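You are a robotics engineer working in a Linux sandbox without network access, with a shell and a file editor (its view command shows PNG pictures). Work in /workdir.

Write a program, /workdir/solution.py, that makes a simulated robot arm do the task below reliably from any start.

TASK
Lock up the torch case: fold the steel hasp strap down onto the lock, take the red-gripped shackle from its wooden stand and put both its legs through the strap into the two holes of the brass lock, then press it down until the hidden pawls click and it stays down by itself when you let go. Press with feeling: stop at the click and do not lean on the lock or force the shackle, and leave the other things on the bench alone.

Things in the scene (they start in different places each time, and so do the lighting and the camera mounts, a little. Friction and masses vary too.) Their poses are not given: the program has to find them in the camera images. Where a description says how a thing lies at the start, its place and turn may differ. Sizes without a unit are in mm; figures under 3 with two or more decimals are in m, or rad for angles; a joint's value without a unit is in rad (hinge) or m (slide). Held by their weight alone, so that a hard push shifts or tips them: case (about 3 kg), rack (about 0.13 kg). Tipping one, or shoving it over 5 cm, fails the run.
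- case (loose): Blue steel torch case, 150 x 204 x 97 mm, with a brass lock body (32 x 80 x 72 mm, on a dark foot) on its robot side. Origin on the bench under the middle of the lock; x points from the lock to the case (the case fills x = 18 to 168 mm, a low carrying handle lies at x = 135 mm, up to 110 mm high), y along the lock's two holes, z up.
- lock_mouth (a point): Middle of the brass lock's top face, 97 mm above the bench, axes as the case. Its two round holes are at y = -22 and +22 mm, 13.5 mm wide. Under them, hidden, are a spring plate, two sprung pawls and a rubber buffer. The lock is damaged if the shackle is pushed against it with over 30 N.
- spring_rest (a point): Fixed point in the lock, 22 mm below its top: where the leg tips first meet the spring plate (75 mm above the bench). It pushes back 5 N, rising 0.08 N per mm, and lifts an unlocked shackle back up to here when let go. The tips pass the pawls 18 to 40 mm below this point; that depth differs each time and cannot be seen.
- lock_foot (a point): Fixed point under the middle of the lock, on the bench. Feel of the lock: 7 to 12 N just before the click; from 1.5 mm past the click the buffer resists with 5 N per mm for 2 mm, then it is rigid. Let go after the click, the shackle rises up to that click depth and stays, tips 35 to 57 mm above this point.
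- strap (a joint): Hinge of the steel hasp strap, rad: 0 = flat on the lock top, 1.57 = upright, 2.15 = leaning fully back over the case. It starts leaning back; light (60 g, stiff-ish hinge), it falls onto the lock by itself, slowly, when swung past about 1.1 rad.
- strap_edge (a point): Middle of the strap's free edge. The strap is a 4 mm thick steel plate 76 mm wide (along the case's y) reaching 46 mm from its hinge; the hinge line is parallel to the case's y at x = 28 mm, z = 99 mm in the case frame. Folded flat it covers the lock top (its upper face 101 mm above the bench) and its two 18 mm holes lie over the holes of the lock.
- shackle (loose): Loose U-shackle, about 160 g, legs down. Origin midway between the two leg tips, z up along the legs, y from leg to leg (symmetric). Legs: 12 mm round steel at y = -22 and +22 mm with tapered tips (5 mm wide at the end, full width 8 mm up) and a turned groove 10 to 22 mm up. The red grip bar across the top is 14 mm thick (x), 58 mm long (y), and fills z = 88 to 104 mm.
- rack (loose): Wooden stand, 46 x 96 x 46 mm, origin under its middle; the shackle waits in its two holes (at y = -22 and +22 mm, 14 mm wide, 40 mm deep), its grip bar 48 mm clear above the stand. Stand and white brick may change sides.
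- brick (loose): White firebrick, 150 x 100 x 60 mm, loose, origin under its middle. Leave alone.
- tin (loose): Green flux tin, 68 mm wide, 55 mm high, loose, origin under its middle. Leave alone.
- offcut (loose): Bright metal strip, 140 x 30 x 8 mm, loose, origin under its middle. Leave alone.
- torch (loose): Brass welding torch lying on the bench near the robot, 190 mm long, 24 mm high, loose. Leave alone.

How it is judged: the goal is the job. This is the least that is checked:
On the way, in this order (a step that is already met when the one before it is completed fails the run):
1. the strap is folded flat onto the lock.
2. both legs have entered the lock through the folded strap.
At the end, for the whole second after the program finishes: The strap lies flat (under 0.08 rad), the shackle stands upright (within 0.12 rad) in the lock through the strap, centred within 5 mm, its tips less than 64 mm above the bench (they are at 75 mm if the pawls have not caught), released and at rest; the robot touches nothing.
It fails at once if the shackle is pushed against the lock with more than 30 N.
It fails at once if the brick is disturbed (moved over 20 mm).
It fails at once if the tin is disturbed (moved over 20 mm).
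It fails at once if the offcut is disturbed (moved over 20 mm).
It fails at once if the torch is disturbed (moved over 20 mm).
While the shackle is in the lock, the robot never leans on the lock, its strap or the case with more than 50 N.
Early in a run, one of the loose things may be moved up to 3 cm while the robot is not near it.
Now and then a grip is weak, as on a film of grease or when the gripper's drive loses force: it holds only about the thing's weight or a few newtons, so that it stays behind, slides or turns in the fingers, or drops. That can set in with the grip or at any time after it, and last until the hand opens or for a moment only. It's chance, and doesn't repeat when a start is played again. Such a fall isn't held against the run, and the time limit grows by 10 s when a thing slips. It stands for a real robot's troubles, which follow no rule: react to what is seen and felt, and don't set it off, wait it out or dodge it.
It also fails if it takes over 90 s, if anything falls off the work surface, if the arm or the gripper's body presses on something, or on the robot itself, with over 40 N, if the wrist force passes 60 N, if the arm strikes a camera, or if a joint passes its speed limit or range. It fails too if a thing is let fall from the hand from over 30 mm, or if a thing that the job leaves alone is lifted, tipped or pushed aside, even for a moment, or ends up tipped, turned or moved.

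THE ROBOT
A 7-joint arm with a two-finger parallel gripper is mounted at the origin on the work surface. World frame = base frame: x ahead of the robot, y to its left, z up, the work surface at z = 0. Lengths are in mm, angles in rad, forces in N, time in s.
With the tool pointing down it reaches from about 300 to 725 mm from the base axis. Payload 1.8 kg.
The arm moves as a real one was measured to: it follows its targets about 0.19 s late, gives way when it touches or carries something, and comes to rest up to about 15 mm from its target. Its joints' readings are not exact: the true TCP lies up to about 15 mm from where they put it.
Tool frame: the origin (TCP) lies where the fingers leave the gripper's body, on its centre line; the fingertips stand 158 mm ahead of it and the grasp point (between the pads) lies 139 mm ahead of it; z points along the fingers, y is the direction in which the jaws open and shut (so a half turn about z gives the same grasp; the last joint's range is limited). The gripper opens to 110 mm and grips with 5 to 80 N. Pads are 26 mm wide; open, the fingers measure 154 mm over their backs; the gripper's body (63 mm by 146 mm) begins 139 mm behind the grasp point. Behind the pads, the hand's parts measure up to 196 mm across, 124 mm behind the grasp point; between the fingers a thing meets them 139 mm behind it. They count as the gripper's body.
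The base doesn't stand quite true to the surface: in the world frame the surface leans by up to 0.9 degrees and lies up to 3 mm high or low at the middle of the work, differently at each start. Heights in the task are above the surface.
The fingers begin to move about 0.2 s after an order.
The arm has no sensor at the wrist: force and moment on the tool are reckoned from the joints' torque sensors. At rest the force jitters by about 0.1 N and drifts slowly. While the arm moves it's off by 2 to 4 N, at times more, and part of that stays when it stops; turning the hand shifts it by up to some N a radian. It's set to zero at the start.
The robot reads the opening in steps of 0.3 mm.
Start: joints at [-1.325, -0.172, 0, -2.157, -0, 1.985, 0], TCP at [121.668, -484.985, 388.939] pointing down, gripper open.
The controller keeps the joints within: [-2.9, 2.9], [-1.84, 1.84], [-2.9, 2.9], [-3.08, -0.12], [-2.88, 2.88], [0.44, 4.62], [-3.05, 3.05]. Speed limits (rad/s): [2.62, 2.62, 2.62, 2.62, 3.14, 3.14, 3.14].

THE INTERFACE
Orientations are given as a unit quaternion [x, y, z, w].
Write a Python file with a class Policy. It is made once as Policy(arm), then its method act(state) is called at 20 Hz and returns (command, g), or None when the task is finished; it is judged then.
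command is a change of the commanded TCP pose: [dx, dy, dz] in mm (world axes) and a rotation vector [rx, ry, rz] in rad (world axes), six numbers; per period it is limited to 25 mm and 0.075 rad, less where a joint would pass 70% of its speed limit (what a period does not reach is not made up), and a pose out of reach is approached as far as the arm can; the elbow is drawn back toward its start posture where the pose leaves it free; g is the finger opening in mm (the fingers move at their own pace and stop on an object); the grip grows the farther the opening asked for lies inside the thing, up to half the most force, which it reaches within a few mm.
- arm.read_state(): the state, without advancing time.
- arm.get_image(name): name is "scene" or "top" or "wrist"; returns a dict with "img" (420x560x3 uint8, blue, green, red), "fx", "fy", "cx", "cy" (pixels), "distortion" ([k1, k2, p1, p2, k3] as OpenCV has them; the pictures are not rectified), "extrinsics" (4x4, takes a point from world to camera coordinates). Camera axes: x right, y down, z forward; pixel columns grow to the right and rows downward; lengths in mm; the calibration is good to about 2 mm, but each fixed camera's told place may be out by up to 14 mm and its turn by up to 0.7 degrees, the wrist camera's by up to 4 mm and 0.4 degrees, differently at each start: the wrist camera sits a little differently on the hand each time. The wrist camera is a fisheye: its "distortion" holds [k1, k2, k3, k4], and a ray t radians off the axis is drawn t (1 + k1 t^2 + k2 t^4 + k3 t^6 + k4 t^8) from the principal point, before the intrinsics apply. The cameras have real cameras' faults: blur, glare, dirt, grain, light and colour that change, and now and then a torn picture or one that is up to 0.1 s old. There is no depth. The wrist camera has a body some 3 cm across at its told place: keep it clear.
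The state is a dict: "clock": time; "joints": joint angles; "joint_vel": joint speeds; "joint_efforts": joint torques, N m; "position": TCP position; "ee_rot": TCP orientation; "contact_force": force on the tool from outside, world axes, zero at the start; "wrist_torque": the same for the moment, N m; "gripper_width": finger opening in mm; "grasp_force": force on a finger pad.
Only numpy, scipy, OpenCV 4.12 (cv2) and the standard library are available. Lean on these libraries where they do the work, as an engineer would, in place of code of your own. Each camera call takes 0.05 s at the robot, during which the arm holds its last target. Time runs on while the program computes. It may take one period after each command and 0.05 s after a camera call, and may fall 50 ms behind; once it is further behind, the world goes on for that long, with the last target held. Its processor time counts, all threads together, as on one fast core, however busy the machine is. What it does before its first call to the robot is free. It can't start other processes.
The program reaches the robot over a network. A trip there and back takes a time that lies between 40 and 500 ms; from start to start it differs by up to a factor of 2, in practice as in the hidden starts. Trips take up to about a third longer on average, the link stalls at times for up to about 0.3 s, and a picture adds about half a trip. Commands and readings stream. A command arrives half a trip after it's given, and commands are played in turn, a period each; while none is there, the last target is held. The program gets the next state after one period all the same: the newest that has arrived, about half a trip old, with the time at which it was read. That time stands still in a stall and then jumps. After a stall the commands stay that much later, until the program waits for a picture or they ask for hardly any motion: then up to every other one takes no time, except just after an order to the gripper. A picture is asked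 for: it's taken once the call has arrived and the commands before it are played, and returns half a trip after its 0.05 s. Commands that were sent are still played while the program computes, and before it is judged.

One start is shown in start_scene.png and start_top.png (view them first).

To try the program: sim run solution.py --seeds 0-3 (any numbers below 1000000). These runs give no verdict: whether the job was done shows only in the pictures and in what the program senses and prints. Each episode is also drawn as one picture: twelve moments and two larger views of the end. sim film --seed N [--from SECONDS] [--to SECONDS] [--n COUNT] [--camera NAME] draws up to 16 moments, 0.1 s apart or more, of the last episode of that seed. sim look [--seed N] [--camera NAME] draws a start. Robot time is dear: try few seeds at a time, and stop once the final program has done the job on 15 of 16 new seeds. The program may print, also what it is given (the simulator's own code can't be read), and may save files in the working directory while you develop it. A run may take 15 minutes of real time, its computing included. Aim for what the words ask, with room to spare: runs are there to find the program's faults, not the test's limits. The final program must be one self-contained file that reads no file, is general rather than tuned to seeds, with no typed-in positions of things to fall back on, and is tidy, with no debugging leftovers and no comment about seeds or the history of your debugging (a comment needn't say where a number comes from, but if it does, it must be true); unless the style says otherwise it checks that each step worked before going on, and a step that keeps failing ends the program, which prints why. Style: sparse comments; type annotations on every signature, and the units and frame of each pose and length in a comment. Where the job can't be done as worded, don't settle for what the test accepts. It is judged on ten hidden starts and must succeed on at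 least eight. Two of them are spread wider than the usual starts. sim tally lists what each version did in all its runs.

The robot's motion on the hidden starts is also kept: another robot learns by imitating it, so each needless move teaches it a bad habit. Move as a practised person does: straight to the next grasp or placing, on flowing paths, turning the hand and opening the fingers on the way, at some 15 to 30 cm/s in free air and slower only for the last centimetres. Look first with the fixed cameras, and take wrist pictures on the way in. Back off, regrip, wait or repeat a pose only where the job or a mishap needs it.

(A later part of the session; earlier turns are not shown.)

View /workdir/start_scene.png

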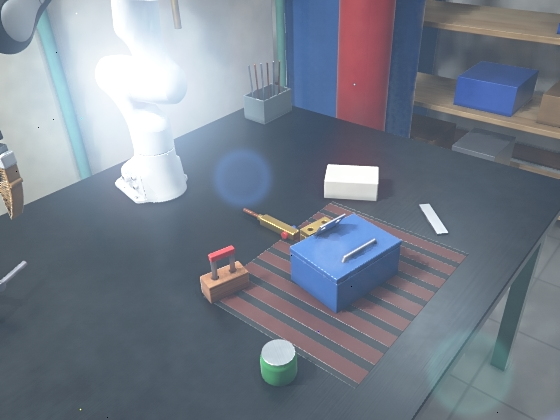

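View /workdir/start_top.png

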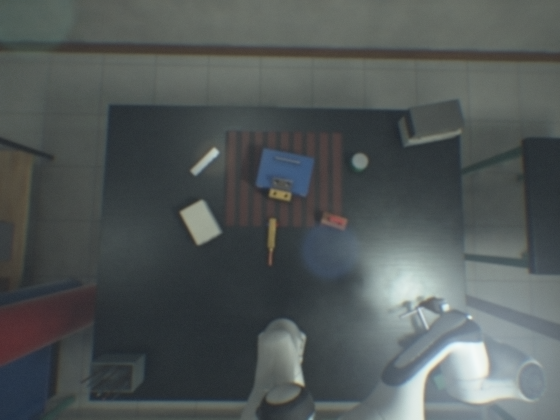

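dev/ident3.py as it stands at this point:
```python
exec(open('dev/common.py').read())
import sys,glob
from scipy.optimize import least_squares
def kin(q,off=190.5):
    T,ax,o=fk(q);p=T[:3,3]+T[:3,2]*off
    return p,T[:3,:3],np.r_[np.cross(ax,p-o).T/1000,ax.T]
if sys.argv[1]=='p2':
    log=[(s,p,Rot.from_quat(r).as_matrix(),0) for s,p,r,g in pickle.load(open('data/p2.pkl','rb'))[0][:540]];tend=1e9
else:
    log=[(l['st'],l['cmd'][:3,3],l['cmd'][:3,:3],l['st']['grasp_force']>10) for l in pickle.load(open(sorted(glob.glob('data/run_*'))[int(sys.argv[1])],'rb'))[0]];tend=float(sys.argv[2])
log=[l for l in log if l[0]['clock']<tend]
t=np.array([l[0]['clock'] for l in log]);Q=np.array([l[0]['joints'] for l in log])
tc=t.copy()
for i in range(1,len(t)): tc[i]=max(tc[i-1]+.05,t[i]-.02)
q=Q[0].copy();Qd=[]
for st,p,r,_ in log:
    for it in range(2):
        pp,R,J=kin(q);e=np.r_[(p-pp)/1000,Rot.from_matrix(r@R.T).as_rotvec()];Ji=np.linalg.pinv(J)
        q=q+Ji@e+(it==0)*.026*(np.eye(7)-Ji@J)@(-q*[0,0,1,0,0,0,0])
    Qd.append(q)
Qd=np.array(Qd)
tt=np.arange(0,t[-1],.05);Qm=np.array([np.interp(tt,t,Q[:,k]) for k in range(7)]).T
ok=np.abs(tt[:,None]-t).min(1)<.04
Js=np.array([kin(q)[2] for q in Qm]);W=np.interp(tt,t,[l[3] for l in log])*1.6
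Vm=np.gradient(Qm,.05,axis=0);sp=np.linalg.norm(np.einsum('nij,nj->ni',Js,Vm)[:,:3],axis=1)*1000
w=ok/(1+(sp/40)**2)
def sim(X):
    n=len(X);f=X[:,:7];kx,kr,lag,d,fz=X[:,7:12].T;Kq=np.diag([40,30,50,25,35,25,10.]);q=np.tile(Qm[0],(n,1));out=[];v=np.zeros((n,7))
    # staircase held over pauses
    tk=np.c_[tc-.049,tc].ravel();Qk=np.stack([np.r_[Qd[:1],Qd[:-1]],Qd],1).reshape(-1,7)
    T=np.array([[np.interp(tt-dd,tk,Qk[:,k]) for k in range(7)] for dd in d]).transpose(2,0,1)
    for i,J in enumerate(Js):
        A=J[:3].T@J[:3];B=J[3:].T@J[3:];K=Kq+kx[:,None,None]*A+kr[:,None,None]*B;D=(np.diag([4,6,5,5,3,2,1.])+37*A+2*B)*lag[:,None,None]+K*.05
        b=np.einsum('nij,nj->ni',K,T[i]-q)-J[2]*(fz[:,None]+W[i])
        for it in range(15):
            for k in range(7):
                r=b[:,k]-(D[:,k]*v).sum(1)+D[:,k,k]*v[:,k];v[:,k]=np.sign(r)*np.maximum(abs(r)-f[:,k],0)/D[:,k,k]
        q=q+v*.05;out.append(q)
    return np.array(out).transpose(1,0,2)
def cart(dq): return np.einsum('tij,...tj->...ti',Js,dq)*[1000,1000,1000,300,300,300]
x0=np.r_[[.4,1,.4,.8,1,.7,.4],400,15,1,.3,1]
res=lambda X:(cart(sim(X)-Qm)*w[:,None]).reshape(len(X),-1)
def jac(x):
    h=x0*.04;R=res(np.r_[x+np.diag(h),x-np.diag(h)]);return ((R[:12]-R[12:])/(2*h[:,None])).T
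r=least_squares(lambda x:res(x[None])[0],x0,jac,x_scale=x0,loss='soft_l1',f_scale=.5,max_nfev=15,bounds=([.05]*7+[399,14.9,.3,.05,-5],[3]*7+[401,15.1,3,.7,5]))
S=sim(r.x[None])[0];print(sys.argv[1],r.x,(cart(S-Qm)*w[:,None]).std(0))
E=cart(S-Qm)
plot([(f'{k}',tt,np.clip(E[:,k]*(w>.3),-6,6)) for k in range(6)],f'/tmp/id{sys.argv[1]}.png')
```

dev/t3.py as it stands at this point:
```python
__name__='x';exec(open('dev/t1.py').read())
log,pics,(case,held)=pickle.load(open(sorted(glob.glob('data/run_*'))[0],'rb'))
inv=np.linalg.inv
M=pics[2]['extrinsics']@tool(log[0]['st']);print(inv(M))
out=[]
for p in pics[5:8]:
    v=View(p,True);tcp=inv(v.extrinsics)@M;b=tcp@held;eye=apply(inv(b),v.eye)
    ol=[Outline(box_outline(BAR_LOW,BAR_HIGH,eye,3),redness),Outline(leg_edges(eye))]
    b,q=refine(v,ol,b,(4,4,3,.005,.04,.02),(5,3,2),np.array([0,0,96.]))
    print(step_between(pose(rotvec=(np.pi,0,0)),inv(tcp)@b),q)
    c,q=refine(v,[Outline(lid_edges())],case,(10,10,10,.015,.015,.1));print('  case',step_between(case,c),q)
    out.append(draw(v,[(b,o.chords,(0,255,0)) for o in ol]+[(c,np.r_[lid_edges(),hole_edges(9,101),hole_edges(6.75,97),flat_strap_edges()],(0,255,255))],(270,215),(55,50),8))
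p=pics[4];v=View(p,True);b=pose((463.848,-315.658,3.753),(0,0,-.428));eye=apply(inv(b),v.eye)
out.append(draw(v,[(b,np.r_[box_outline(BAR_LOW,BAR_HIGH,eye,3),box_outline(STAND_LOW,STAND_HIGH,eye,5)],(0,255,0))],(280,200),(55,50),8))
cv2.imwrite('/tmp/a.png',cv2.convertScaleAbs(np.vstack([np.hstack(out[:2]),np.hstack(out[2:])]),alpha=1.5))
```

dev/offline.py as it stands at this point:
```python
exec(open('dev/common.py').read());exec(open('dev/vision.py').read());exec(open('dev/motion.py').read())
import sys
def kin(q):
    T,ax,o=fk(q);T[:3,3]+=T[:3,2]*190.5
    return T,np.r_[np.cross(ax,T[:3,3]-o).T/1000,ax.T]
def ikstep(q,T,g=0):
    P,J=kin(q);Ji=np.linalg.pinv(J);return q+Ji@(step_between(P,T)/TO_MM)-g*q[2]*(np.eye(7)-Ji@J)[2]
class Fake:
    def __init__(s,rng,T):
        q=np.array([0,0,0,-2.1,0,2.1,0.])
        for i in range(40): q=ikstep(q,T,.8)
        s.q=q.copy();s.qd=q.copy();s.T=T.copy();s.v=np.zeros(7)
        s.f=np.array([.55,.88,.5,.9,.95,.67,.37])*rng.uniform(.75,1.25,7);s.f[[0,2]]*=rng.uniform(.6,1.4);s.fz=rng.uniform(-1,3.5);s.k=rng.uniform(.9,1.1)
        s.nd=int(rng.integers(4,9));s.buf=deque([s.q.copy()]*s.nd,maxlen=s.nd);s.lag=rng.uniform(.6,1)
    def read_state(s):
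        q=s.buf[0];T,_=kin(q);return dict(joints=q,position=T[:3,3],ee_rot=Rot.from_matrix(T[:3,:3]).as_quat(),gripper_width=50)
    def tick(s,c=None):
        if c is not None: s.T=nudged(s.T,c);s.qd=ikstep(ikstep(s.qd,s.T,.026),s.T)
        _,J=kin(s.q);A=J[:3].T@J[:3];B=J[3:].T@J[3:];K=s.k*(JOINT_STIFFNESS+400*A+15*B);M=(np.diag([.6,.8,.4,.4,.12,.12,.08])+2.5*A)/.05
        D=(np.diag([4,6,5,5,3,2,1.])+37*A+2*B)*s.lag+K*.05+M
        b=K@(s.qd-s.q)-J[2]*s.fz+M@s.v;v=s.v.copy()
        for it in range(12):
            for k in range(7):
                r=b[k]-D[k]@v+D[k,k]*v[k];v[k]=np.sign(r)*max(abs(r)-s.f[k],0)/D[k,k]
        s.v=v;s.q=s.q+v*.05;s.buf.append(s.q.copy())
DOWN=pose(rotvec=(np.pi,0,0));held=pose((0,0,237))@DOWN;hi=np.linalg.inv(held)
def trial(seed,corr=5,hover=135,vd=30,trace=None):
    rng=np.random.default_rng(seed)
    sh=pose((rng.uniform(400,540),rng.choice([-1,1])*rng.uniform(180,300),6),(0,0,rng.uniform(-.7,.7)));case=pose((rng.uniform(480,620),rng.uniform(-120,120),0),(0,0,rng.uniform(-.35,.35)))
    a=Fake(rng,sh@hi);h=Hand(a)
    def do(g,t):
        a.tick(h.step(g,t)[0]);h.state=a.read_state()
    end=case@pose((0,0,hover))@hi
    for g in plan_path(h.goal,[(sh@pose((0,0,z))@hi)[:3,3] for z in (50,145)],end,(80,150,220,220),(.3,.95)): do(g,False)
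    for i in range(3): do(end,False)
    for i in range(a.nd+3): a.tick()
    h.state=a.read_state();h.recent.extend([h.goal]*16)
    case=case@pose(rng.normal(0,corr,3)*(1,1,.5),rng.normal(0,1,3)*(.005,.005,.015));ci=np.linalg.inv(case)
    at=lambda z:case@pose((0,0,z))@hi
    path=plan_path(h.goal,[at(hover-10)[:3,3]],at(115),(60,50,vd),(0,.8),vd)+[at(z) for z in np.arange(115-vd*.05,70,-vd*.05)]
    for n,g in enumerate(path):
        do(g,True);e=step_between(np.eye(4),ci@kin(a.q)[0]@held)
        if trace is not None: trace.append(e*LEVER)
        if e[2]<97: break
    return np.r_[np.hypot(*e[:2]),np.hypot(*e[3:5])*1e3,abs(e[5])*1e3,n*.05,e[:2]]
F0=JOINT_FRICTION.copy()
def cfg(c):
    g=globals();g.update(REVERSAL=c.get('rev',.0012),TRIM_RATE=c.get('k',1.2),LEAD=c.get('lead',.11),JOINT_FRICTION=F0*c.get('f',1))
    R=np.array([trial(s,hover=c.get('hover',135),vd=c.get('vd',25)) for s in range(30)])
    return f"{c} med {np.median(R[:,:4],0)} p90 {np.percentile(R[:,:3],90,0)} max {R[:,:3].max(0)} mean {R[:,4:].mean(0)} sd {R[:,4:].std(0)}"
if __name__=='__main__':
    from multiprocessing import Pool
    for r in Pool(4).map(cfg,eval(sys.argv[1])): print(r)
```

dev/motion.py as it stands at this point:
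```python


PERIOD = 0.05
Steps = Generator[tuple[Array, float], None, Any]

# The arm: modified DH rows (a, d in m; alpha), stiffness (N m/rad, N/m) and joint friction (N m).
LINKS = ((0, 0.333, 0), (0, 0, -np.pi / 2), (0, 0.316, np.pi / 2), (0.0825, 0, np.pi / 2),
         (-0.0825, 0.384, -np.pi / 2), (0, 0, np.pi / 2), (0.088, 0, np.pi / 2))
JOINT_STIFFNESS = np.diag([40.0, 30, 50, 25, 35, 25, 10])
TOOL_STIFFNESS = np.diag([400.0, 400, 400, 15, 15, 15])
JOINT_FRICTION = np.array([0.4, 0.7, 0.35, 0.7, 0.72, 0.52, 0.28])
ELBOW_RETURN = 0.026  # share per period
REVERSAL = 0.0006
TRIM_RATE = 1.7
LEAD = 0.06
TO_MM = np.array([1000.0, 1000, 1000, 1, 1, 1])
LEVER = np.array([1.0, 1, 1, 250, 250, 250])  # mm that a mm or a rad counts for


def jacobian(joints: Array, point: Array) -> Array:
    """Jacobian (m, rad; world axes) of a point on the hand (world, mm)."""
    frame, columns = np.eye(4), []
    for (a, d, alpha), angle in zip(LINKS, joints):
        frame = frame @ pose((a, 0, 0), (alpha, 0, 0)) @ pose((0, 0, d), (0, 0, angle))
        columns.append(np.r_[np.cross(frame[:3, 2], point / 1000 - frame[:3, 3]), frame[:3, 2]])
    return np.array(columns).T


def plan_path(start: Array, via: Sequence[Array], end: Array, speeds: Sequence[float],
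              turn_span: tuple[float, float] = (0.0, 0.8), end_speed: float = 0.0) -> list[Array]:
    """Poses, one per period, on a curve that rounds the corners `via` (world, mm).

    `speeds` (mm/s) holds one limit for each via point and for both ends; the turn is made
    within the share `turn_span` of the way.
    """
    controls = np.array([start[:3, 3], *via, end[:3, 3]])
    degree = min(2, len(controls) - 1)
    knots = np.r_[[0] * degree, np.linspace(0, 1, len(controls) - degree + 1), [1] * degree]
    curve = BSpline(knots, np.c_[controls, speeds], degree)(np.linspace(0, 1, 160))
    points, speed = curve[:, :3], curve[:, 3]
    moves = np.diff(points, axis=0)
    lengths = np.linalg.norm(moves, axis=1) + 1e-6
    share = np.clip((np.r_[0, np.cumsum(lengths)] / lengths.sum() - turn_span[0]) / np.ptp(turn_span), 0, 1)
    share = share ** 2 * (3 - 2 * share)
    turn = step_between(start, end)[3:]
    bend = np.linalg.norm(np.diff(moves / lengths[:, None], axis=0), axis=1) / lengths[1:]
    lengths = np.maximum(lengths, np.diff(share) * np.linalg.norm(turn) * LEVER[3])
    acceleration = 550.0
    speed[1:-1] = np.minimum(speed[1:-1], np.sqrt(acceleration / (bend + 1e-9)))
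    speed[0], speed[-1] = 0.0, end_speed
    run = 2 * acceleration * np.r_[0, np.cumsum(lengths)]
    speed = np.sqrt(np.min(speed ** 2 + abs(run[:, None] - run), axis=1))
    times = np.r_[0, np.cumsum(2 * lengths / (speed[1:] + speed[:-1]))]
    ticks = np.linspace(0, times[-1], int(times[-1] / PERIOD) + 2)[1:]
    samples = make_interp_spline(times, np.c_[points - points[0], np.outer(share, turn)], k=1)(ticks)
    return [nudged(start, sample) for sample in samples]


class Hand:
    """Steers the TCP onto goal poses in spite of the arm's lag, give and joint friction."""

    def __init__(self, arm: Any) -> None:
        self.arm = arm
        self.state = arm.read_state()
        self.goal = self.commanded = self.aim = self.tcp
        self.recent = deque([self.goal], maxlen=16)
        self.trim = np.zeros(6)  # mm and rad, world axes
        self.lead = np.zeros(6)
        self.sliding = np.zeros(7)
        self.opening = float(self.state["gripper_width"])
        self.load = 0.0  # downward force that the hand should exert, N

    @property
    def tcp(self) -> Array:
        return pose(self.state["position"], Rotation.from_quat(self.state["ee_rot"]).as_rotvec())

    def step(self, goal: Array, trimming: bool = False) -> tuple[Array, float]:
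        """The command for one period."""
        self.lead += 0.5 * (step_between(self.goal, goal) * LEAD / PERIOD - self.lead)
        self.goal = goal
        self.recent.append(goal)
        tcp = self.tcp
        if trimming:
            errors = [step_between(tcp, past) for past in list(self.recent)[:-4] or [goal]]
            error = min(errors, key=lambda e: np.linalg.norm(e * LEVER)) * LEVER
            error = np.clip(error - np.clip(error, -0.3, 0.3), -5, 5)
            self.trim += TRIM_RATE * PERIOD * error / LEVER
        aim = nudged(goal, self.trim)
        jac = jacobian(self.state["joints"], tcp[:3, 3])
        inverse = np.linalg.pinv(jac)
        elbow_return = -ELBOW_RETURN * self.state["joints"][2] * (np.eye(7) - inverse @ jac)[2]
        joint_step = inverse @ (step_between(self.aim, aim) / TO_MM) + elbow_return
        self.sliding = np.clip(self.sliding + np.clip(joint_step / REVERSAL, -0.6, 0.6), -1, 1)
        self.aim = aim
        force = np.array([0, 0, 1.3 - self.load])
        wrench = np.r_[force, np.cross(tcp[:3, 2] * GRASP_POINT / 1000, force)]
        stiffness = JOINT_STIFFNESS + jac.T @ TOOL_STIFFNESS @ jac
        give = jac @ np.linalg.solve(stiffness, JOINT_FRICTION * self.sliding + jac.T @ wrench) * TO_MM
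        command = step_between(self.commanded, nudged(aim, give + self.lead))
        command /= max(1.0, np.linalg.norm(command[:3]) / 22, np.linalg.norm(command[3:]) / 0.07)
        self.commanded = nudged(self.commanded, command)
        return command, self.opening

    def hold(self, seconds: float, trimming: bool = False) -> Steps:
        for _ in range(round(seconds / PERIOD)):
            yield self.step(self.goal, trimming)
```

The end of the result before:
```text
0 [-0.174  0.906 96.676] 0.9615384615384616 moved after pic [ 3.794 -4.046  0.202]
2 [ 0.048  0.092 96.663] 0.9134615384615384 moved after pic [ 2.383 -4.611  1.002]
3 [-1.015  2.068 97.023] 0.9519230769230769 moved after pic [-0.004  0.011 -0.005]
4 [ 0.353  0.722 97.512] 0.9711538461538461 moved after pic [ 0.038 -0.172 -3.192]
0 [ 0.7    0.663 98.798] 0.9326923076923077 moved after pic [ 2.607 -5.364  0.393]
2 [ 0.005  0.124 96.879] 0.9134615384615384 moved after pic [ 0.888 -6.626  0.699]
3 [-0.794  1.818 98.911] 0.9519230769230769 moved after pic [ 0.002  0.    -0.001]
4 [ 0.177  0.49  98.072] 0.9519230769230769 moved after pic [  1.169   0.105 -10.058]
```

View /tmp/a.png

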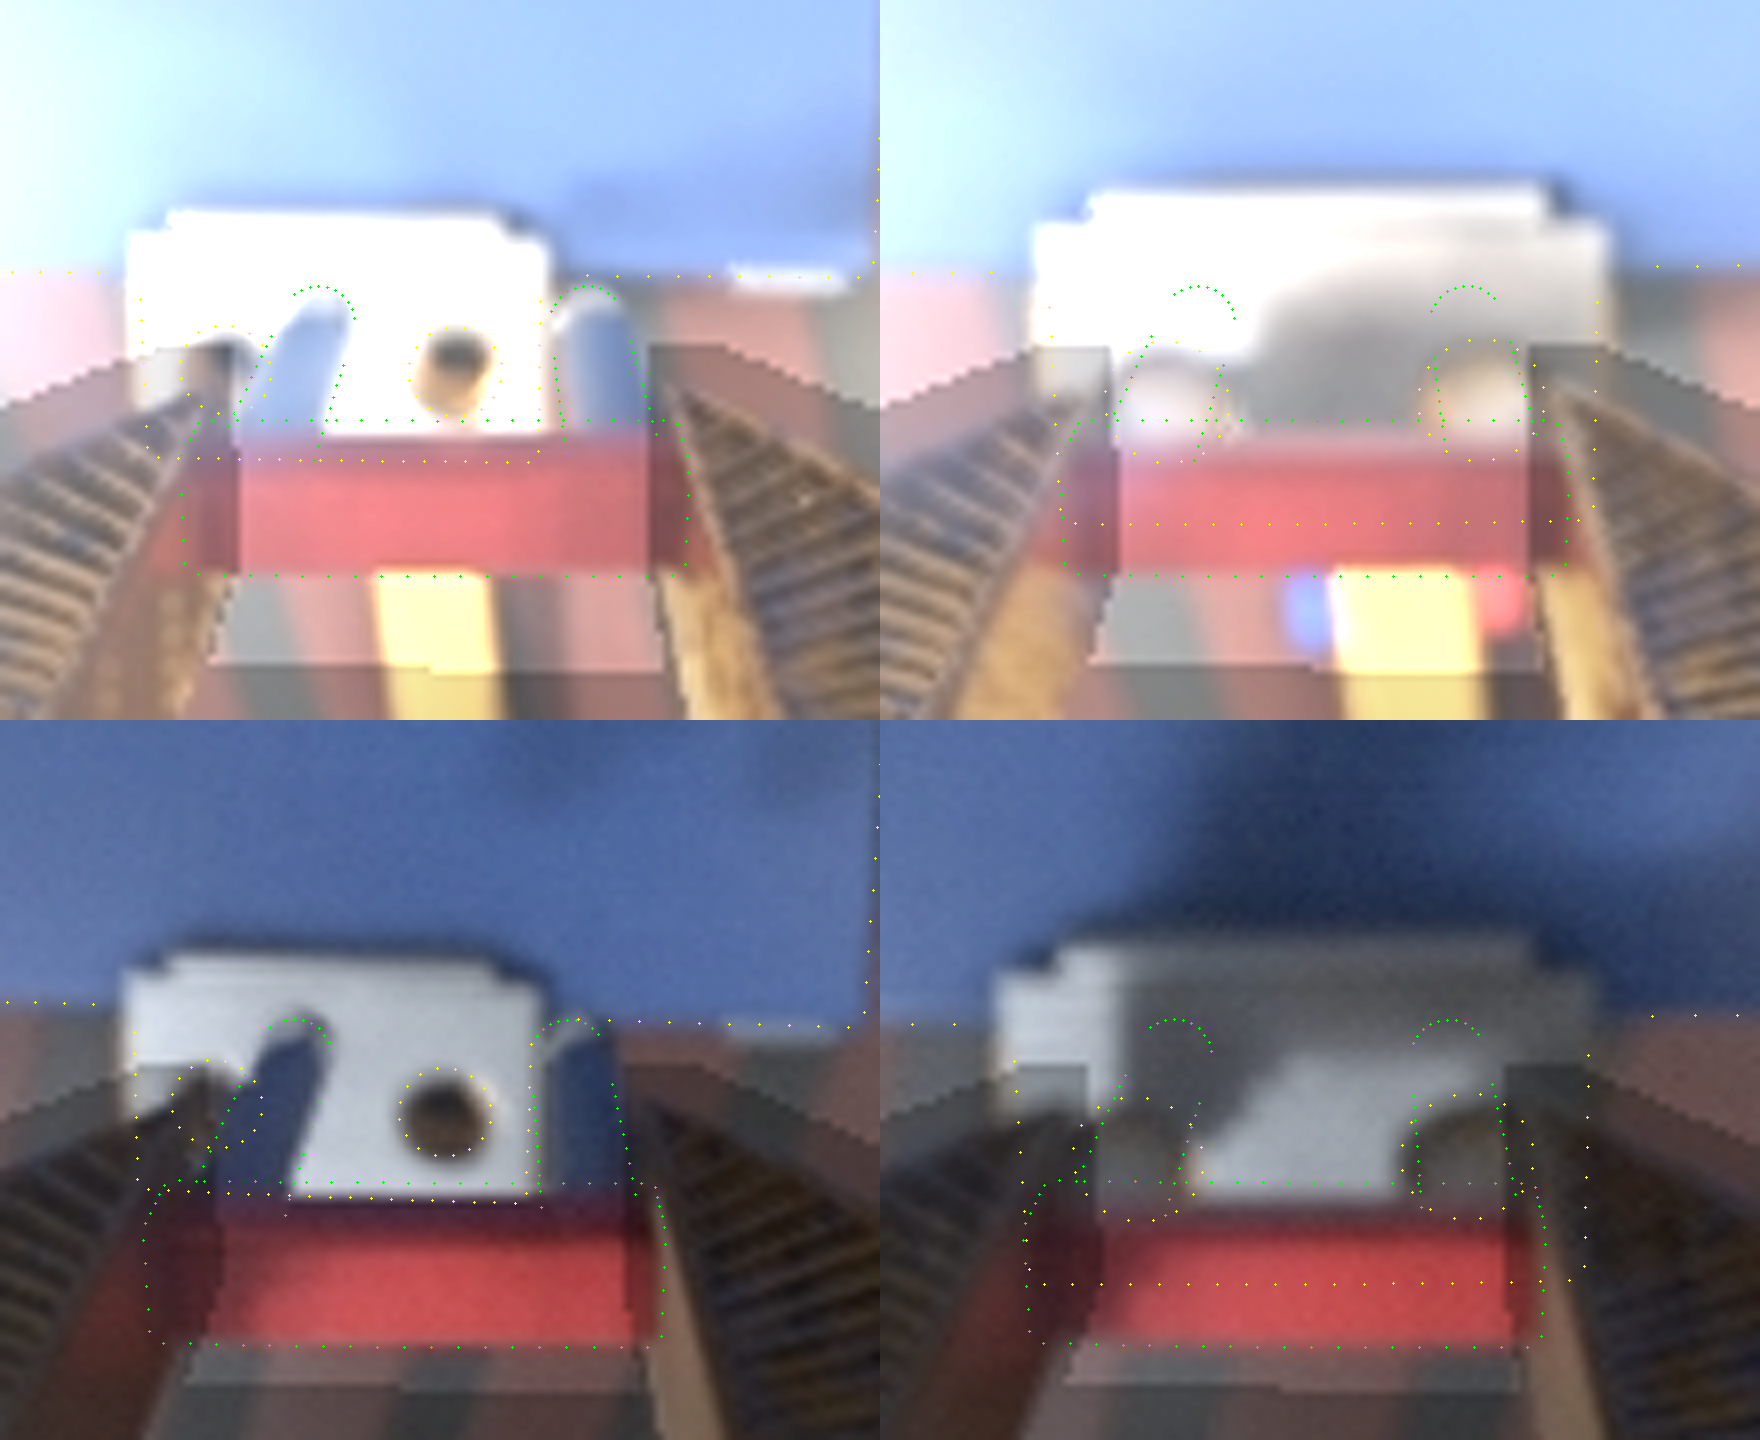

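```bash
cd /workdir; python3 - <<'E'
s=open('dev/ident3.py').read()
s=s.replace("w=ok/(1+(sp/40)**2)","""w=ok/(1+(sp/200)**2)
def mass(q):
    T,ax,o=fk(q);M=np.zeros((7,7))
    for m,c,n,I in ((2.3,(o[1]+o[2]*3)/4,3,.02),(2.8,o[3],4,.02),(2.3,(o[3]+o[4]*2)/3,5,.03),(1.8,o[5],6,.005),(.7,T[:3,3]+T[:3,2]*70,7,.003),(1.2,T[:3,3]+T[:3,2]*180,7,.008)):
        J=np.cross(ax,c-o).T/1000;J[:,n:]=0;A=ax.T.copy();A[:,n:]=0;M+=m*J.T@J+I*A.T@A
    return M
Ms=np.array([mass(q) for q in Qm])""")
s=s.replace("        for it in range(15)","        M=(Ms[i]*X[:,12,None,None]+np.diag([1,1,1,1,.4,.4,.4])*X[:,13,None,None])/.05;D=D+M-K*.025;b=b+np.einsum('nij,nj->ni',M,v)-np.einsum('nij,nj->ni',K,v)*.0\n        for it in range(15)")
s=s.replace("400,15,1,.3,1]","400,15,1,.25,1,1,.2]").replace("R[:12]-R[12:]","R[:14]-R[14:]").replace(".05,-5]",".05,-5,.1,0]").replace(".7,5])",".7,5,3,2])")
s=s.replace("plot([","A=cart(Qm-Qm[-1])\nplot([")
open('dev/ident4.py','w').write(s)
E
export OMP_NUM_THREADS=1; python3 dev/ident4.py p2 & python3 dev/ident4.py 1 15.7 & python3 dev/ident4.py 2 18.3; wait
python3 -c "
__name__='x';exec(open('dev/t1.py').read())
log,pics,(case,held)=pickle.load(open(sorted(glob.glob('data/run_*'))[1],'rb'));ci=np.linalg.inv(case)
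for l in log:
  if 12.6<l['st']['clock']<15.8: print(round(l['st']['clock'],2),*[apply(ci@T@held,(0,0,0)).round(1) for T in (tool(l['st']),l['goal'],l['cmd'])],(l['trim']*[1,1,1,250,250,250]).round(1))
"
```

```text
1 [  0.678   1.046   0.347   1.101   0.985   0.559   0.416 399.     15.1     1.056   0.316   1.533   1.055   0.089] [1.042 0.635 0.719 0.379 0.823 0.568]
2 [  0.846   1.09    0.551   1.047   1.008   0.583   0.399 399.     15.1     1.086   0.39    1.197   1.043   0.131] [1.001 0.822 0.623 0.526 0.887 0.55 ]
p2 [  0.378   0.973   0.072   0.792   1.081   0.756   0.42  399.     15.1     1.11    0.293   1.586   0.814   0.215] [1.557 0.793 1.182 0.828 0.506 0.567]
12.66 [ -38.8 -100.   139.3] [  6.1 -43.8 140.7] [ 16.5 -40.7 144.8] [ 2.6 -5.  -1.7  0.4  1.7 -1.2]
12.71 [-32.8 -91.5 139.5] [ 10.2 -37.8 140.6] [ 20.2 -36.  144.8] [ 2.9 -5.3 -1.6  0.4  1.7 -1.2]
12.76 [-26.7 -82.9 139.6] [ 13.4 -33.  140.5] [ 22.9 -32.7 144.8] [ 3.1 -5.5 -1.5  0.3  1.7 -1.2]
12.81 [-20.7 -74.4 139.7] [ 15.7 -29.6 140.4] [ 24.5 -30.9 144.9] [ 3.3 -5.7 -1.4  0.2  1.7 -1.3]
12.84 [-16.6 -68.7 139.8] [ 17.  -27.7 140.4] [ 25.2 -30.9 144.9] [ 3.7 -5.7 -1.3  0.2  1.7 -1.3]
12.9 [ -9.6 -58.9 139.8] [ 18.3 -25.8 140.3] [ 26.3 -30.1 145. ] [ 4.  -5.8 -1.3  0.2  1.6 -1.3]
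12.95 [ -3.7 -50.8 139.8] [ 19.6 -23.9 140.3] [ 27.8 -29.  145. ] [ 4.4 -5.8 -1.2  0.1  1.6 -1.4]
13.0 [  1.8 -43.4 139.6] [ 19.6 -23.9 140.3] [ 26.5 -28.5 145.2] [ 4.4 -5.8 -1.2  0.1  1.6 -1.4]
13.05 [  6.8 -36.8 139.1] [ 19.6 -23.9 140.3] [ 25.7 -27.3 145.4] [ 4.4 -5.8 -1.2  0.1  1.6 -1.4]
13.1 [ 11.  -31.4 138.6] [ 19.6 -23.9 140.3] [ 25.  -25.7 145.7] [ 4.4 -5.8 -1.2  0.1  1.6 -1.4]
13.16 [ 15.  -26.8 137.8] [ 19.1 -23.5 140.1] [ 23.9 -24.5 145.6] [ 4.  -5.6 -0.9  0.   1.5 -1.4]
13.5 [ 24.  -26.7 137.1] [ 17.9 -22.2 139.5] [ 21.8 -22.4 145. ] [ 3.6 -5.2 -0.7 -0.   1.4 -1.3]
13.55 [ 24.1 -27.5 137.4] [ 16.1 -20.  138.5] [ 19.2 -19.1 143.6] [ 3.2 -4.8 -0.4 -0.   1.3 -1.2]
13.6 [ 24.3 -27.9 137.7] [ 14.1 -17.4 137.2] [ 16.4 -15.5 141.8] [ 2.8 -4.3 -0.3 -0.1  1.2 -1.1]
13.65 [ 24.4 -28.  137.9] [ 12.3 -14.9 135.8] [ 14.3 -12.5 140.4] [ 2.4 -3.9 -0.1 -0.1  1.2 -1. ]
13.7 [ 24.4 -28.  137.9] [ 10.8 -12.6 134.3] [ 12.4  -9.8 139. ] [ 2.  -3.5  0.1 -0.2  1.1 -0.9]
13.74 [ 24.4 -28.  137.9] [  9.3 -10.4 132.8] [ 10.6  -7.5 137.6] [ 1.6 -3.1  0.3 -0.2  1.  -0.8]
13.8 [ 24.3 -27.6 137.9] [  7.9  -8.4 131.3] [  8.9  -5.4 136.1] [ 1.2 -2.6  0.4 -0.2  0.9 -0.7]
13.85 [ 23.9 -26.6 137.5] [  6.5  -6.6 129.7] [  7.1  -3.5 134.7] [ 0.9 -2.3  0.7 -0.3  0.8 -0.6]
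13.9 [ 23.4 -24.7 136.6] [  5.1  -5.  128. ] [  5.4  -2.1 133.3] [ 0.5 -2.1  0.9 -0.3  0.8 -0.5]
13.94 [ 22.7 -22.5 135.5] [  3.7  -3.7 126.4] [  3.8  -1.  131.9] [ 0.3 -2.1  1.3 -0.3  0.8 -0.5]
13.98 [ 21.6 -19.8 134.2] [  2.5  -2.5 124.7] [  2.6  -0.3 130.7] [-0.  -2.2  1.8 -0.3  0.8 -0.4]
14.05 [ 19.2 -14.9 132. ] [  1.6  -1.6 123. ] [  1.5   0.2 129.4] [-0.5 -2.3  2.2 -0.3  0.8 -0.4]
14.1 [ 17.  -11.2 130.4] [  0.9  -0.9 121.4] [  0.6   0.4 128.2] [-0.9 -2.4  2.6 -0.3  0.8 -0.4]
14.15 [ 14.6  -7.9 128.9] [  0.5  -0.5 119.9] [  0.1   0.5 127. ] [-1.3 -2.4  2.9 -0.3  0.7 -0.4]
14.2 [ 12.1  -5.  127.4] [  0.2  -0.2 118.4] [ -0.3   0.3 126. ] [-1.7 -2.6  3.2 -0.3  0.6 -0.4]
14.25 [  9.6  -2.9 126.1] [  0.   -0.  117.1] [ -0.5   0.2 125. ] [-2.2 -2.6  3.3 -0.3  0.5 -0.4]
14.3 [  7.3  -1.5 124.9] [ -0.   0. 116.] [ -0.6  -0.1 124.1] [-2.6 -2.6  3.4 -0.3  0.4 -0.4]
14.35 [  5.4  -0.9 123.7] [ -0.    0.  114.9] [ -0.8  -0.4 123.2] [-3.  -2.7  3.5 -0.3  0.2 -0.5]
14.39 [  4.1  -0.8 122.8] [ -0.    0.  113.8] [ -0.9  -0.6 122.2] [-3.3 -2.7  3.5 -0.3  0.1 -0.5]
14.45 [  2.7  -1.2 121.5] [ -0.    0.  112.7] [ -1.   -0.7 121.2] [-3.6 -2.7  3.6 -0.3 -0.1 -0.6]
14.49 [  2.   -1.8 120.6] [ -0.    0.  111.6] [ -1.   -0.7 120.2] [-3.8 -2.7  3.6 -0.3 -0.2 -0.6]
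14.55 [  1.2  -2.7 119.3] [ -0.    0.  110.5] [ -1.1  -0.5 119.1] [-3.9 -2.6  3.6 -0.2 -0.3 -0.7]
14.6 [  0.8  -3.4 118.2] [ -0.   -0.  109.4] [ -1.   -0.2 117.8] [-4.  -2.4  3.6 -0.2 -0.4 -0.7]
14.65 [  0.5  -4.1 117.1] [ -0.    0.  108.3] [ -0.6   0.2 116.1] [-4.  -2.2  3.6 -0.1 -0.5 -0.7]
14.7 [  0.2  -4.6 116. ] [ -0.    0.  107.2] [  0.1   0.8 114. ] [-4.1 -1.9  3.6 -0.1 -0.6 -0.7]
14.75 [  0.1  -5.1 114.9] [ -0.    0.  106.1] [  0.8   1.4 111.9] [-4.1 -1.6  3.6 -0.  -0.7 -0.6]
14.8 [ -0.1  -5.3 113.9] [  0.   0. 105.] [  1.1   1.9 110.2] [-4.1 -1.3  3.6  0.  -0.8 -0.6]
14.85 [ -0.2  -5.4 112.8] [ -0.    0.  103.9] [  1.1   2.3 109.1] [-4.  -0.9  3.6  0.1 -0.9 -0.5]
14.89 [ -0.3  -5.4 112. ] [  0.    0.  102.8] [  1.1   2.8 108. ] [-4.  -0.6  3.6  0.1 -0.9 -0.5]
14.95 [ -0.4  -5.3 110.7] [ -0.    0.  101.7] [  1.1   3.1 106.9] [-3.9 -0.2  3.6  0.2 -0.9 -0.4]
15.0 [ -0.6  -5.  109.5] [ -0.    0.  100.6] [  1.1   3.5 105.8] [-3.8  0.1  3.6  0.2 -1.  -0.4]
15.05 [ -0.8  -4.7 108.4] [-0.   0.  99.5] [  1.1   3.9 104.7] [-3.8  0.4  3.6  0.2 -1.  -0.3]
15.09 [ -1.1  -4.5 107.4] [-0.   0.  98.4] [  1.2   4.2 103.6] [-3.7  0.6  3.6  0.3 -1.  -0.2]
15.15 [ -1.4  -4.  106.2] [-0.   0.  97.3] [  1.3   4.5 102.5] [-3.5  0.9  3.6  0.3 -1.1 -0.2]
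15.19 [ -1.6  -3.7 105.3] [-0.   0.  96.2] [  1.4   4.7 101.4] [-3.4  1.1  3.6  0.3 -1.1 -0.1]
15.25 [ -1.9  -3.3 104.1] [-0.  -0.  95.1] [  1.5   4.9 100.3] [-3.2  1.2  3.6  0.3 -1.1 -0.1]
15.29 [ -2.   -3.  103.3] [-0.  0. 94.] [ 1.5  4.9 99.2] [-3.2  1.2  3.6  0.3 -1.1 -0.1]
15.35 [ -2.2  -2.6 102.2] [-0.   0.  92.9] [ 1.5  4.9 98.1] [-3.2  1.2  3.6  0.3 -1.1 -0.1]
15.39 [ -2.4  -2.3 101.5] [-0.   0.  91.8] [ 1.5  4.9 97. ] [-3.2  1.2  3.6  0.3 -1.1 -0.1]
15.44 [ -2.5  -2.  100.6] [-0.   0.  90.7] [ 1.5  4.9 95.9] [-3.2  1.2  3.6  0.3 -1.1 -0.1]
15.5 [-2.7 -1.7 99.6] [ 0.   0.  89.6] [ 1.5  4.9 94.8] [-3.2  1.2  3.6  0.3 -1.1 -0.1]
15.54 [-2.8 -1.5 98.8] [-0.   0.  88.5] [ 1.5  4.9 93.7] [-3.2  1.2  3.6  0.3 -1.1 -0.1]
15.59 [-3.  -1.3 98. ] [-0.   0.  87.4] [ 1.5  4.9 92.6] [-3.2  1.2  3.6  0.3 -1.1 -0.1]
15.64 [-3.1 -1.2 97.1] [ 0.   0.  86.3] [ 1.5  4.9 91.5] [-3.2  1.2  3.6  0.3 -1.1 -0.1]
15.7 [-3.2 -1.2 96. ] [-0.   0.  85.2] [ 1.5  4.8 90.4] [-3.2  1.2  3.6  0.3 -1.1 -0.1]
15.75 [-3.3 -1.2 95.1] [-0.   0.  84.1] [ 1.5  4.8 89.3] [-3.2  1.2  3.6  0.3 -1.1 -0.1]
15.79 [-3.3 -1.2 94.2] [-0.  0. 83.] [ 1.5  4.8 88.2] [-3.2  1.2  3.6  0.3 -1.1 -0.1]
```

```bash
cd /workdir; python3 - <<'E'
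s=open('dev/motion.py').read()
s=s.replace("""            self.trim += TRIM_RATE * PERIOD * error / LEVER
""","""            unrest = np.linalg.norm(np.delete(step_between(self.recent[-min(HIST, len(self.recent))], goal) * LEVER, 2))
            self.trim += TRIM_RATE * PERIOD * error / LEVER / (1 + (unrest / UNREST) ** 2)
""").replace("LEAD = 0.06","LEAD = 0.06\nUNREST = 4\nHIST = 12\nACCELERATION = 500.0").replace("    acceleration = 550.0\n","").replace("acceleration","ACCELERATION")
s=s.replace("[0.4, 0.7, 0.35, 0.7, 0.72, 0.52, 0.28]","[0.5, 0.85, 0.3, 0.8, 0.8, 0.5, 0.32]")
open('dev/motion.py','w').write(s)
s=open('dev/offline.py').read()
s=s.replace("M=(np.diag([.6,.8,.4,.4,.12,.12,.08])+2.5*A)/.05","M=(mass(s.q)+np.diag([1,1,1,1,.4,.4,.4])*.12)/.05").replace("+K*.05+M","+K*.025+M").replace("s.lag=rng.uniform(.6,1)","s.lag=rng.uniform(.95,1.2)").replace("[.55,.88,.5,.9,.95,.67,.37]","[.65,1.03,.35,.98,1,.63,.41]").replace("rng.integers(4,9)","rng.integers(5,11)").replace("uniform(-1,3.5)","uniform(.5,2.5)")
s=s.replace("class Fake","""def mass(q):
    T,ax,o=fk(q);M=np.zeros((7,7))
    for m,c,n,I in ((2.3,(o[1]+o[2]*3)/4,3,.02),(2.8,o[3],4,.02),(2.3,(o[3]+o[4]*2)/3,5,.03),(1.8,o[5],6,.005),(.7,T[:3,3]+T[:3,2]*70,7,.003),(1.2,T[:3,3]+T[:3,2]*180,7,.008)):
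        J=np.cross(ax,c-o).T/1000;J[:,n:]=0;A=ax.T.copy();A[:,n:]=0;M+=m*J.T@J+I*A.T@A
    return M
class Fake""")
a=s.index("    end=case@pose");b=s.index("    for n,g in enumerate")
s=s[:a]+"""    end=case@pose((C.get('ox',15),np.sign(sh[1,3])*C.get('oy',22),hover))@hi
    for g in plan_path(h.goal,[(sh@pose((0,0,z))@hi)[:3,3] for z in (50,145)],end,(80,150,220,C.get('ve',220)),(.3,.95)): do(g,True)
    for i in range(C.get('hold',3)): do(end,True)
    a.tick();vel=np.linalg.norm((kin(a.q)[1]@a.v)[:3])*1e3
    for i in range(a.nd+3): a.tick()
    h.state=a.read_state();h.recent.extend([h.goal]*8)
    case=case@pose(rng.normal(0,3,3)*(1,1,.5),rng.normal(0,1,3)*(.005,.005,.015));ci=np.linalg.inv(case)
    at=lambda z:case@pose((0,0,z))@hi;zl=C.get('zl',120)
    path=plan_path(h.goal,[at(hover-8)[:3,3]],at(zl),(90,60,vd),(0,.7),vd)+[at(z) for z in np.arange(zl-vd*.05,70,-vd*.05)]
"""+s[b:]
s=s.replace("n*.05,e[:2]]","n*.05,vel,e[:2]]").replace("R[:,:4],0","R[:,:5],0").replace("R[:,4:]","R[:,5:]").replace("g.update(","g.update(C=c,UNREST=c.get('u',4),HIST=c.get('h',12),").replace("'rev',.0012","'rev',.0006").replace("'k',1.2","'k',1.7").replace("'lead',.11","'lead',.06").replace("'hover',135","'hover',142").replace("'vd',25","'vd',22")
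open('dev/offline.py','w').write(s)
E
export OMP_NUM_THREADS=1; time python3 dev/offline.py "[{},dict(lead=0),dict(lead=.1),dict(k=0),dict(k=1),dict(u=2),dict(u=10),dict(h=16),dict(f=.8),dict(f=1.15),dict(ox=0,oy=0),dict(zl=126),dict(vd=16),dict(hold=6),dict(ve=100),dict(lead=0,hold=6)]"
```

```text
{} med [ 0.608  1.768  0.79   1.9   15.52 ] p90 [1.035 3.665 1.556] max [1.618 6.555 2.52 ] mean [-0.239  0.096] sd [0.351 0.57 ]
{'lead': 0} med [0.637 1.718 0.903 2.    8.459] p90 [1.425 3.614 1.464] max [1.67  6.739 2.375] mean [-0.433  0.095] sd [0.462 0.546]
{'lead': 0.1} med [ 0.682  1.662  0.879  1.85  22.584] p90 [1.033 3.539 2.22 ] max [1.668 6.872 2.975] mean [-0.068  0.123] sd [0.32  0.707]
{'k': 0} med [ 0.806  4.058  1.871  1.85  15.409] p90 [1.797 6.886 4.991] max [2.971 8.212 6.286] mean [-0.641 -0.115] sd [0.709 0.696]
{'k': 1} med [ 0.651  2.593  1.091  1.9   15.491] p90 [1.255 3.554 2.551] max [2.193 5.488 2.84 ] mean [-0.44   0.039] sd [0.458 0.565]
{'u': 2} med [ 0.485  1.678  0.701  1.9   15.5  ] p90 [0.925 3.49  1.566] max [1.522 5.79  2.515] mean [-0.22   0.078] sd [0.334 0.505]
{'u': 10} med [ 0.697  2.023  0.781  1.925 15.647] p90 [1.076 4.362 1.933] max [1.834 7.086 2.089] mean [-0.28   0.133] sd [0.363 0.65 ]
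{'h': 16} med [ 0.511  1.768  0.828  1.9   15.506] p90 [0.889 3.197 2.005] max [1.429 5.557 2.576] mean [-0.22   0.059] sd [0.375 0.442]
{'f': 0.8} med [ 0.717  2.227  0.982  1.95  15.163] p90 [1.288 4.478 1.82 ] max [1.822 6.471 2.152] mean [-0.446  0.147] sd [0.448 0.665]
{'f': 1.15} med [ 0.643  1.482  1.008  1.9   15.535] p90 [1.216 3.6   2.147] max [2.389 5.922 2.992] mean [-0.07   0.179] sd [0.391 0.762]
{'ox': 0, 'oy': 0} med [ 0.518  1.268  0.898  1.7   15.772] p90 [0.978 2.766 1.969] max [1.232 5.488 2.673] mean [-0.197 -0.031] sd [0.294 0.504]
{'zl': 126} med [ 0.571  1.659  0.899  2.05  15.52 ] p90 [0.874 3.253 2.002] max [1.525 6.408 2.141] mean [-0.17   0.121] sd [0.285 0.555]
{'vd': 16} med [ 0.423  1.512  0.828  2.375 15.52 ] p90 [0.913 3.078 2.061] max [1.903 7.211 2.997] mean [-0.063  0.067] sd [0.283 0.556]
{'hold': 6} med [0.599 1.827 0.721 1.9   7.696] p90 [1.017 3.657 1.554] max [1.707 6.035 2.078] mean [-0.238  0.081] sd [0.347 0.563]
{'ve': 100} med [0.572 1.732 0.82  1.9   9.172] p90 [1.105 3.348 1.787] max [1.264 6.31  2.731] mean [-0.241  0.163] sd [0.346 0.551]
{'lead': 0, 'hold': 6} med [0.625 1.664 0.857 2.    5.812] p90 [1.253 3.675 1.424] max [1.57  5.684 2.04 ] mean [-0.444  0.09 ] sd [0.464 0.496]

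real	1m59.153s
user	7m33.615s
sys	0m0.388s
```

```bash
cd /workdir; python3 -c "
__name__='x';exec(open('dev/t1.py').read())
for fn in sorted(glob.glob('data/run_*'))[1:]:
  log,pics,(case,held)=pickle.load(open(fn,'rb'));ci=np.linalg.inv(case)
  print('max r',max(np.hypot(*l['st']['position'][:2]) for l in log),'j4',max(l['st']['joints'][3] for l in log))
  print(' '.join(f\"{apply(ci@tool(l['st'])@held,(0,0,0))[2]:.1f}:{l['st']['contact_force'][2]:.1f}\" for l in log[pics[5]['i']+45:pics[6]['i']]))
  print(' '.join(str(apply(ci@tool(l['st']),(0,0,158))[[0,2]].round().astype(int)) for l in log[pics[3]['i']+8:pics[3]['i']+60:2]))
"
```

```text
max r 744.8450511186558 j4 -1.154589907857526
96.0:0.1 95.1:-0.2 94.2:-0.2 92.9:-0.1 91.8:0.0 90.8:0.4 90.0:0.8 88.9:1.1 87.9:1.0 87.0:0.8 86.0:0.7 85.1:0.4 83.7:0.3 82.5:0.2 81.3:-0.2 80.2:-0.2 78.8:0.3 77.4:0.0 74.7:0.3 72.7:3.6 71.2:3.9 70.5:4.3 70.3:4.3 70.3:4.3 70.3:4.3 69.1:5.0 68.3:4.3 67.5:4.3 67.0:4.4 66.5:4.3 66.0:4.4 65.6:4.4 65.1:4.3 64.5:4.6 64.1:4.5 63.4:4.1 62.9:4.1 62.2:4.3 61.6:4.8 61.1:4.7 60.7:4.8 60.3:4.9 59.8:5.3 59.4:5.5 59.0:5.6 58.6:5.8 58.3:6.1 58.0:6.2 57.6:6.5 57.1:6.7 56.7:7.0 56.1:7.5 55.6:7.4 55.1:7.0 54.2:6.6 53.2:6.8 52.3:6.6 51.3:6.5 50.1:5.7 49.0:6.0 48.2:7.9 48.0:8.5 48.0:8.5 48.0:8.3 48.0:8.4 47.9:8.7 47.9:8.8 47.9:8.8 47.9:8.8 47.5:10.1 47.5:10.5 47.4:10.9 47.3:11.2 47.2:11.6 47.1:12.0 47.0:12.3 46.9:12.5 46.9:12.9 46.7:13.5 46.7:13.8 46.6:14.2 46.5:14.5 46.4:15.0 46.3:15.3 46.2:15.6 46.1:15.9
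[ 30 194] [ 35 195] [ 45 195] [ 61 193] [ 78 187] [ 94 176] [102 160] [105 142] [106 127] [103 116] [ 97 109] [ 87 108] [ 74 111] [ 62 114] [ 48 117] [ 38 118] [ 23 118] [  9 119] [  0 124] [-10 134] [-14 148] [-16 158] [-18 165] [-22 168] [-30 169] [-39 169]
max r 730.9932858191686 j4 -1.2477290714366618
97.4:0.5 96.4:0.6 95.5:0.9 94.6:0.8 93.6:1.1 92.7:0.8 91.6:0.9 91.0:0.7 89.7:0.9 88.4:0.4 87.5:0.3 86.2:0.1 84.8:0.3 83.6:0.6 82.6:0.5 81.6:0.6 80.3:0.4 79.2:0.4 77.5:0.9 75.7:1.8 74.5:4.7 73.7:5.1 73.3:5.2 72.7:5.2 72.1:5.5 71.2:5.7 70.2:5.6 69.4:5.8 67.8:5.5 66.7:5.6 65.7:5.2 64.8:5.5 64.1:5.2 63.5:5.6 62.9:5.6 62.5:5.5 62.1:5.5 61.4:5.6 60.8:5.5 60.4:5.7 59.7:5.4 59.1:5.3 58.5:5.5 57.9:5.6 57.5:5.8 57.2:5.9 56.7:6.2 56.2:6.5 55.7:6.6 55.2:7.1 54.5:7.4 54.1:7.6 53.8:7.6 53.3:7.7 53.0:7.9 52.6:8.0 52.2:8.2 51.7:8.1 51.4:7.8 50.6:7.2 49.8:7.0 48.9:7.3 47.7:7.4 46.8:7.4 45.6:7.3 44.6:7.5 43.9:9.3 43.8:9.7 43.8:9.8 43.8:9.7 43.8:10.1 43.7:10.3 43.6:10.8 43.5:11.0 43.4:11.3 43.3:11.5 43.2:12.1 43.1:12.3 43.1:12.6 43.0:13.0 42.9:13.3 42.8:13.8 42.7:14.2 42.6:14.6 42.5:15.0 42.4:15.3 42.3:15.7 42.2:16.0 42.2:16.2 42.1:16.4 42.0:17.0
[ -8 197] [ -5 197] [  0 198] [ 10 199] [ 25 198] [ 43 196] [ 61 191] [ 78 182] [ 92 172] [ 99 157] [102 142] [102 129] [ 99 119] [ 92 111] [ 82 110] [ 69 113] [ 58 117] [ 45 120] [ 34 121] [ 18 120] [  5 122] [ -6 126] [-15 138] [-19 151] [-21 162] [-25 167]
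```

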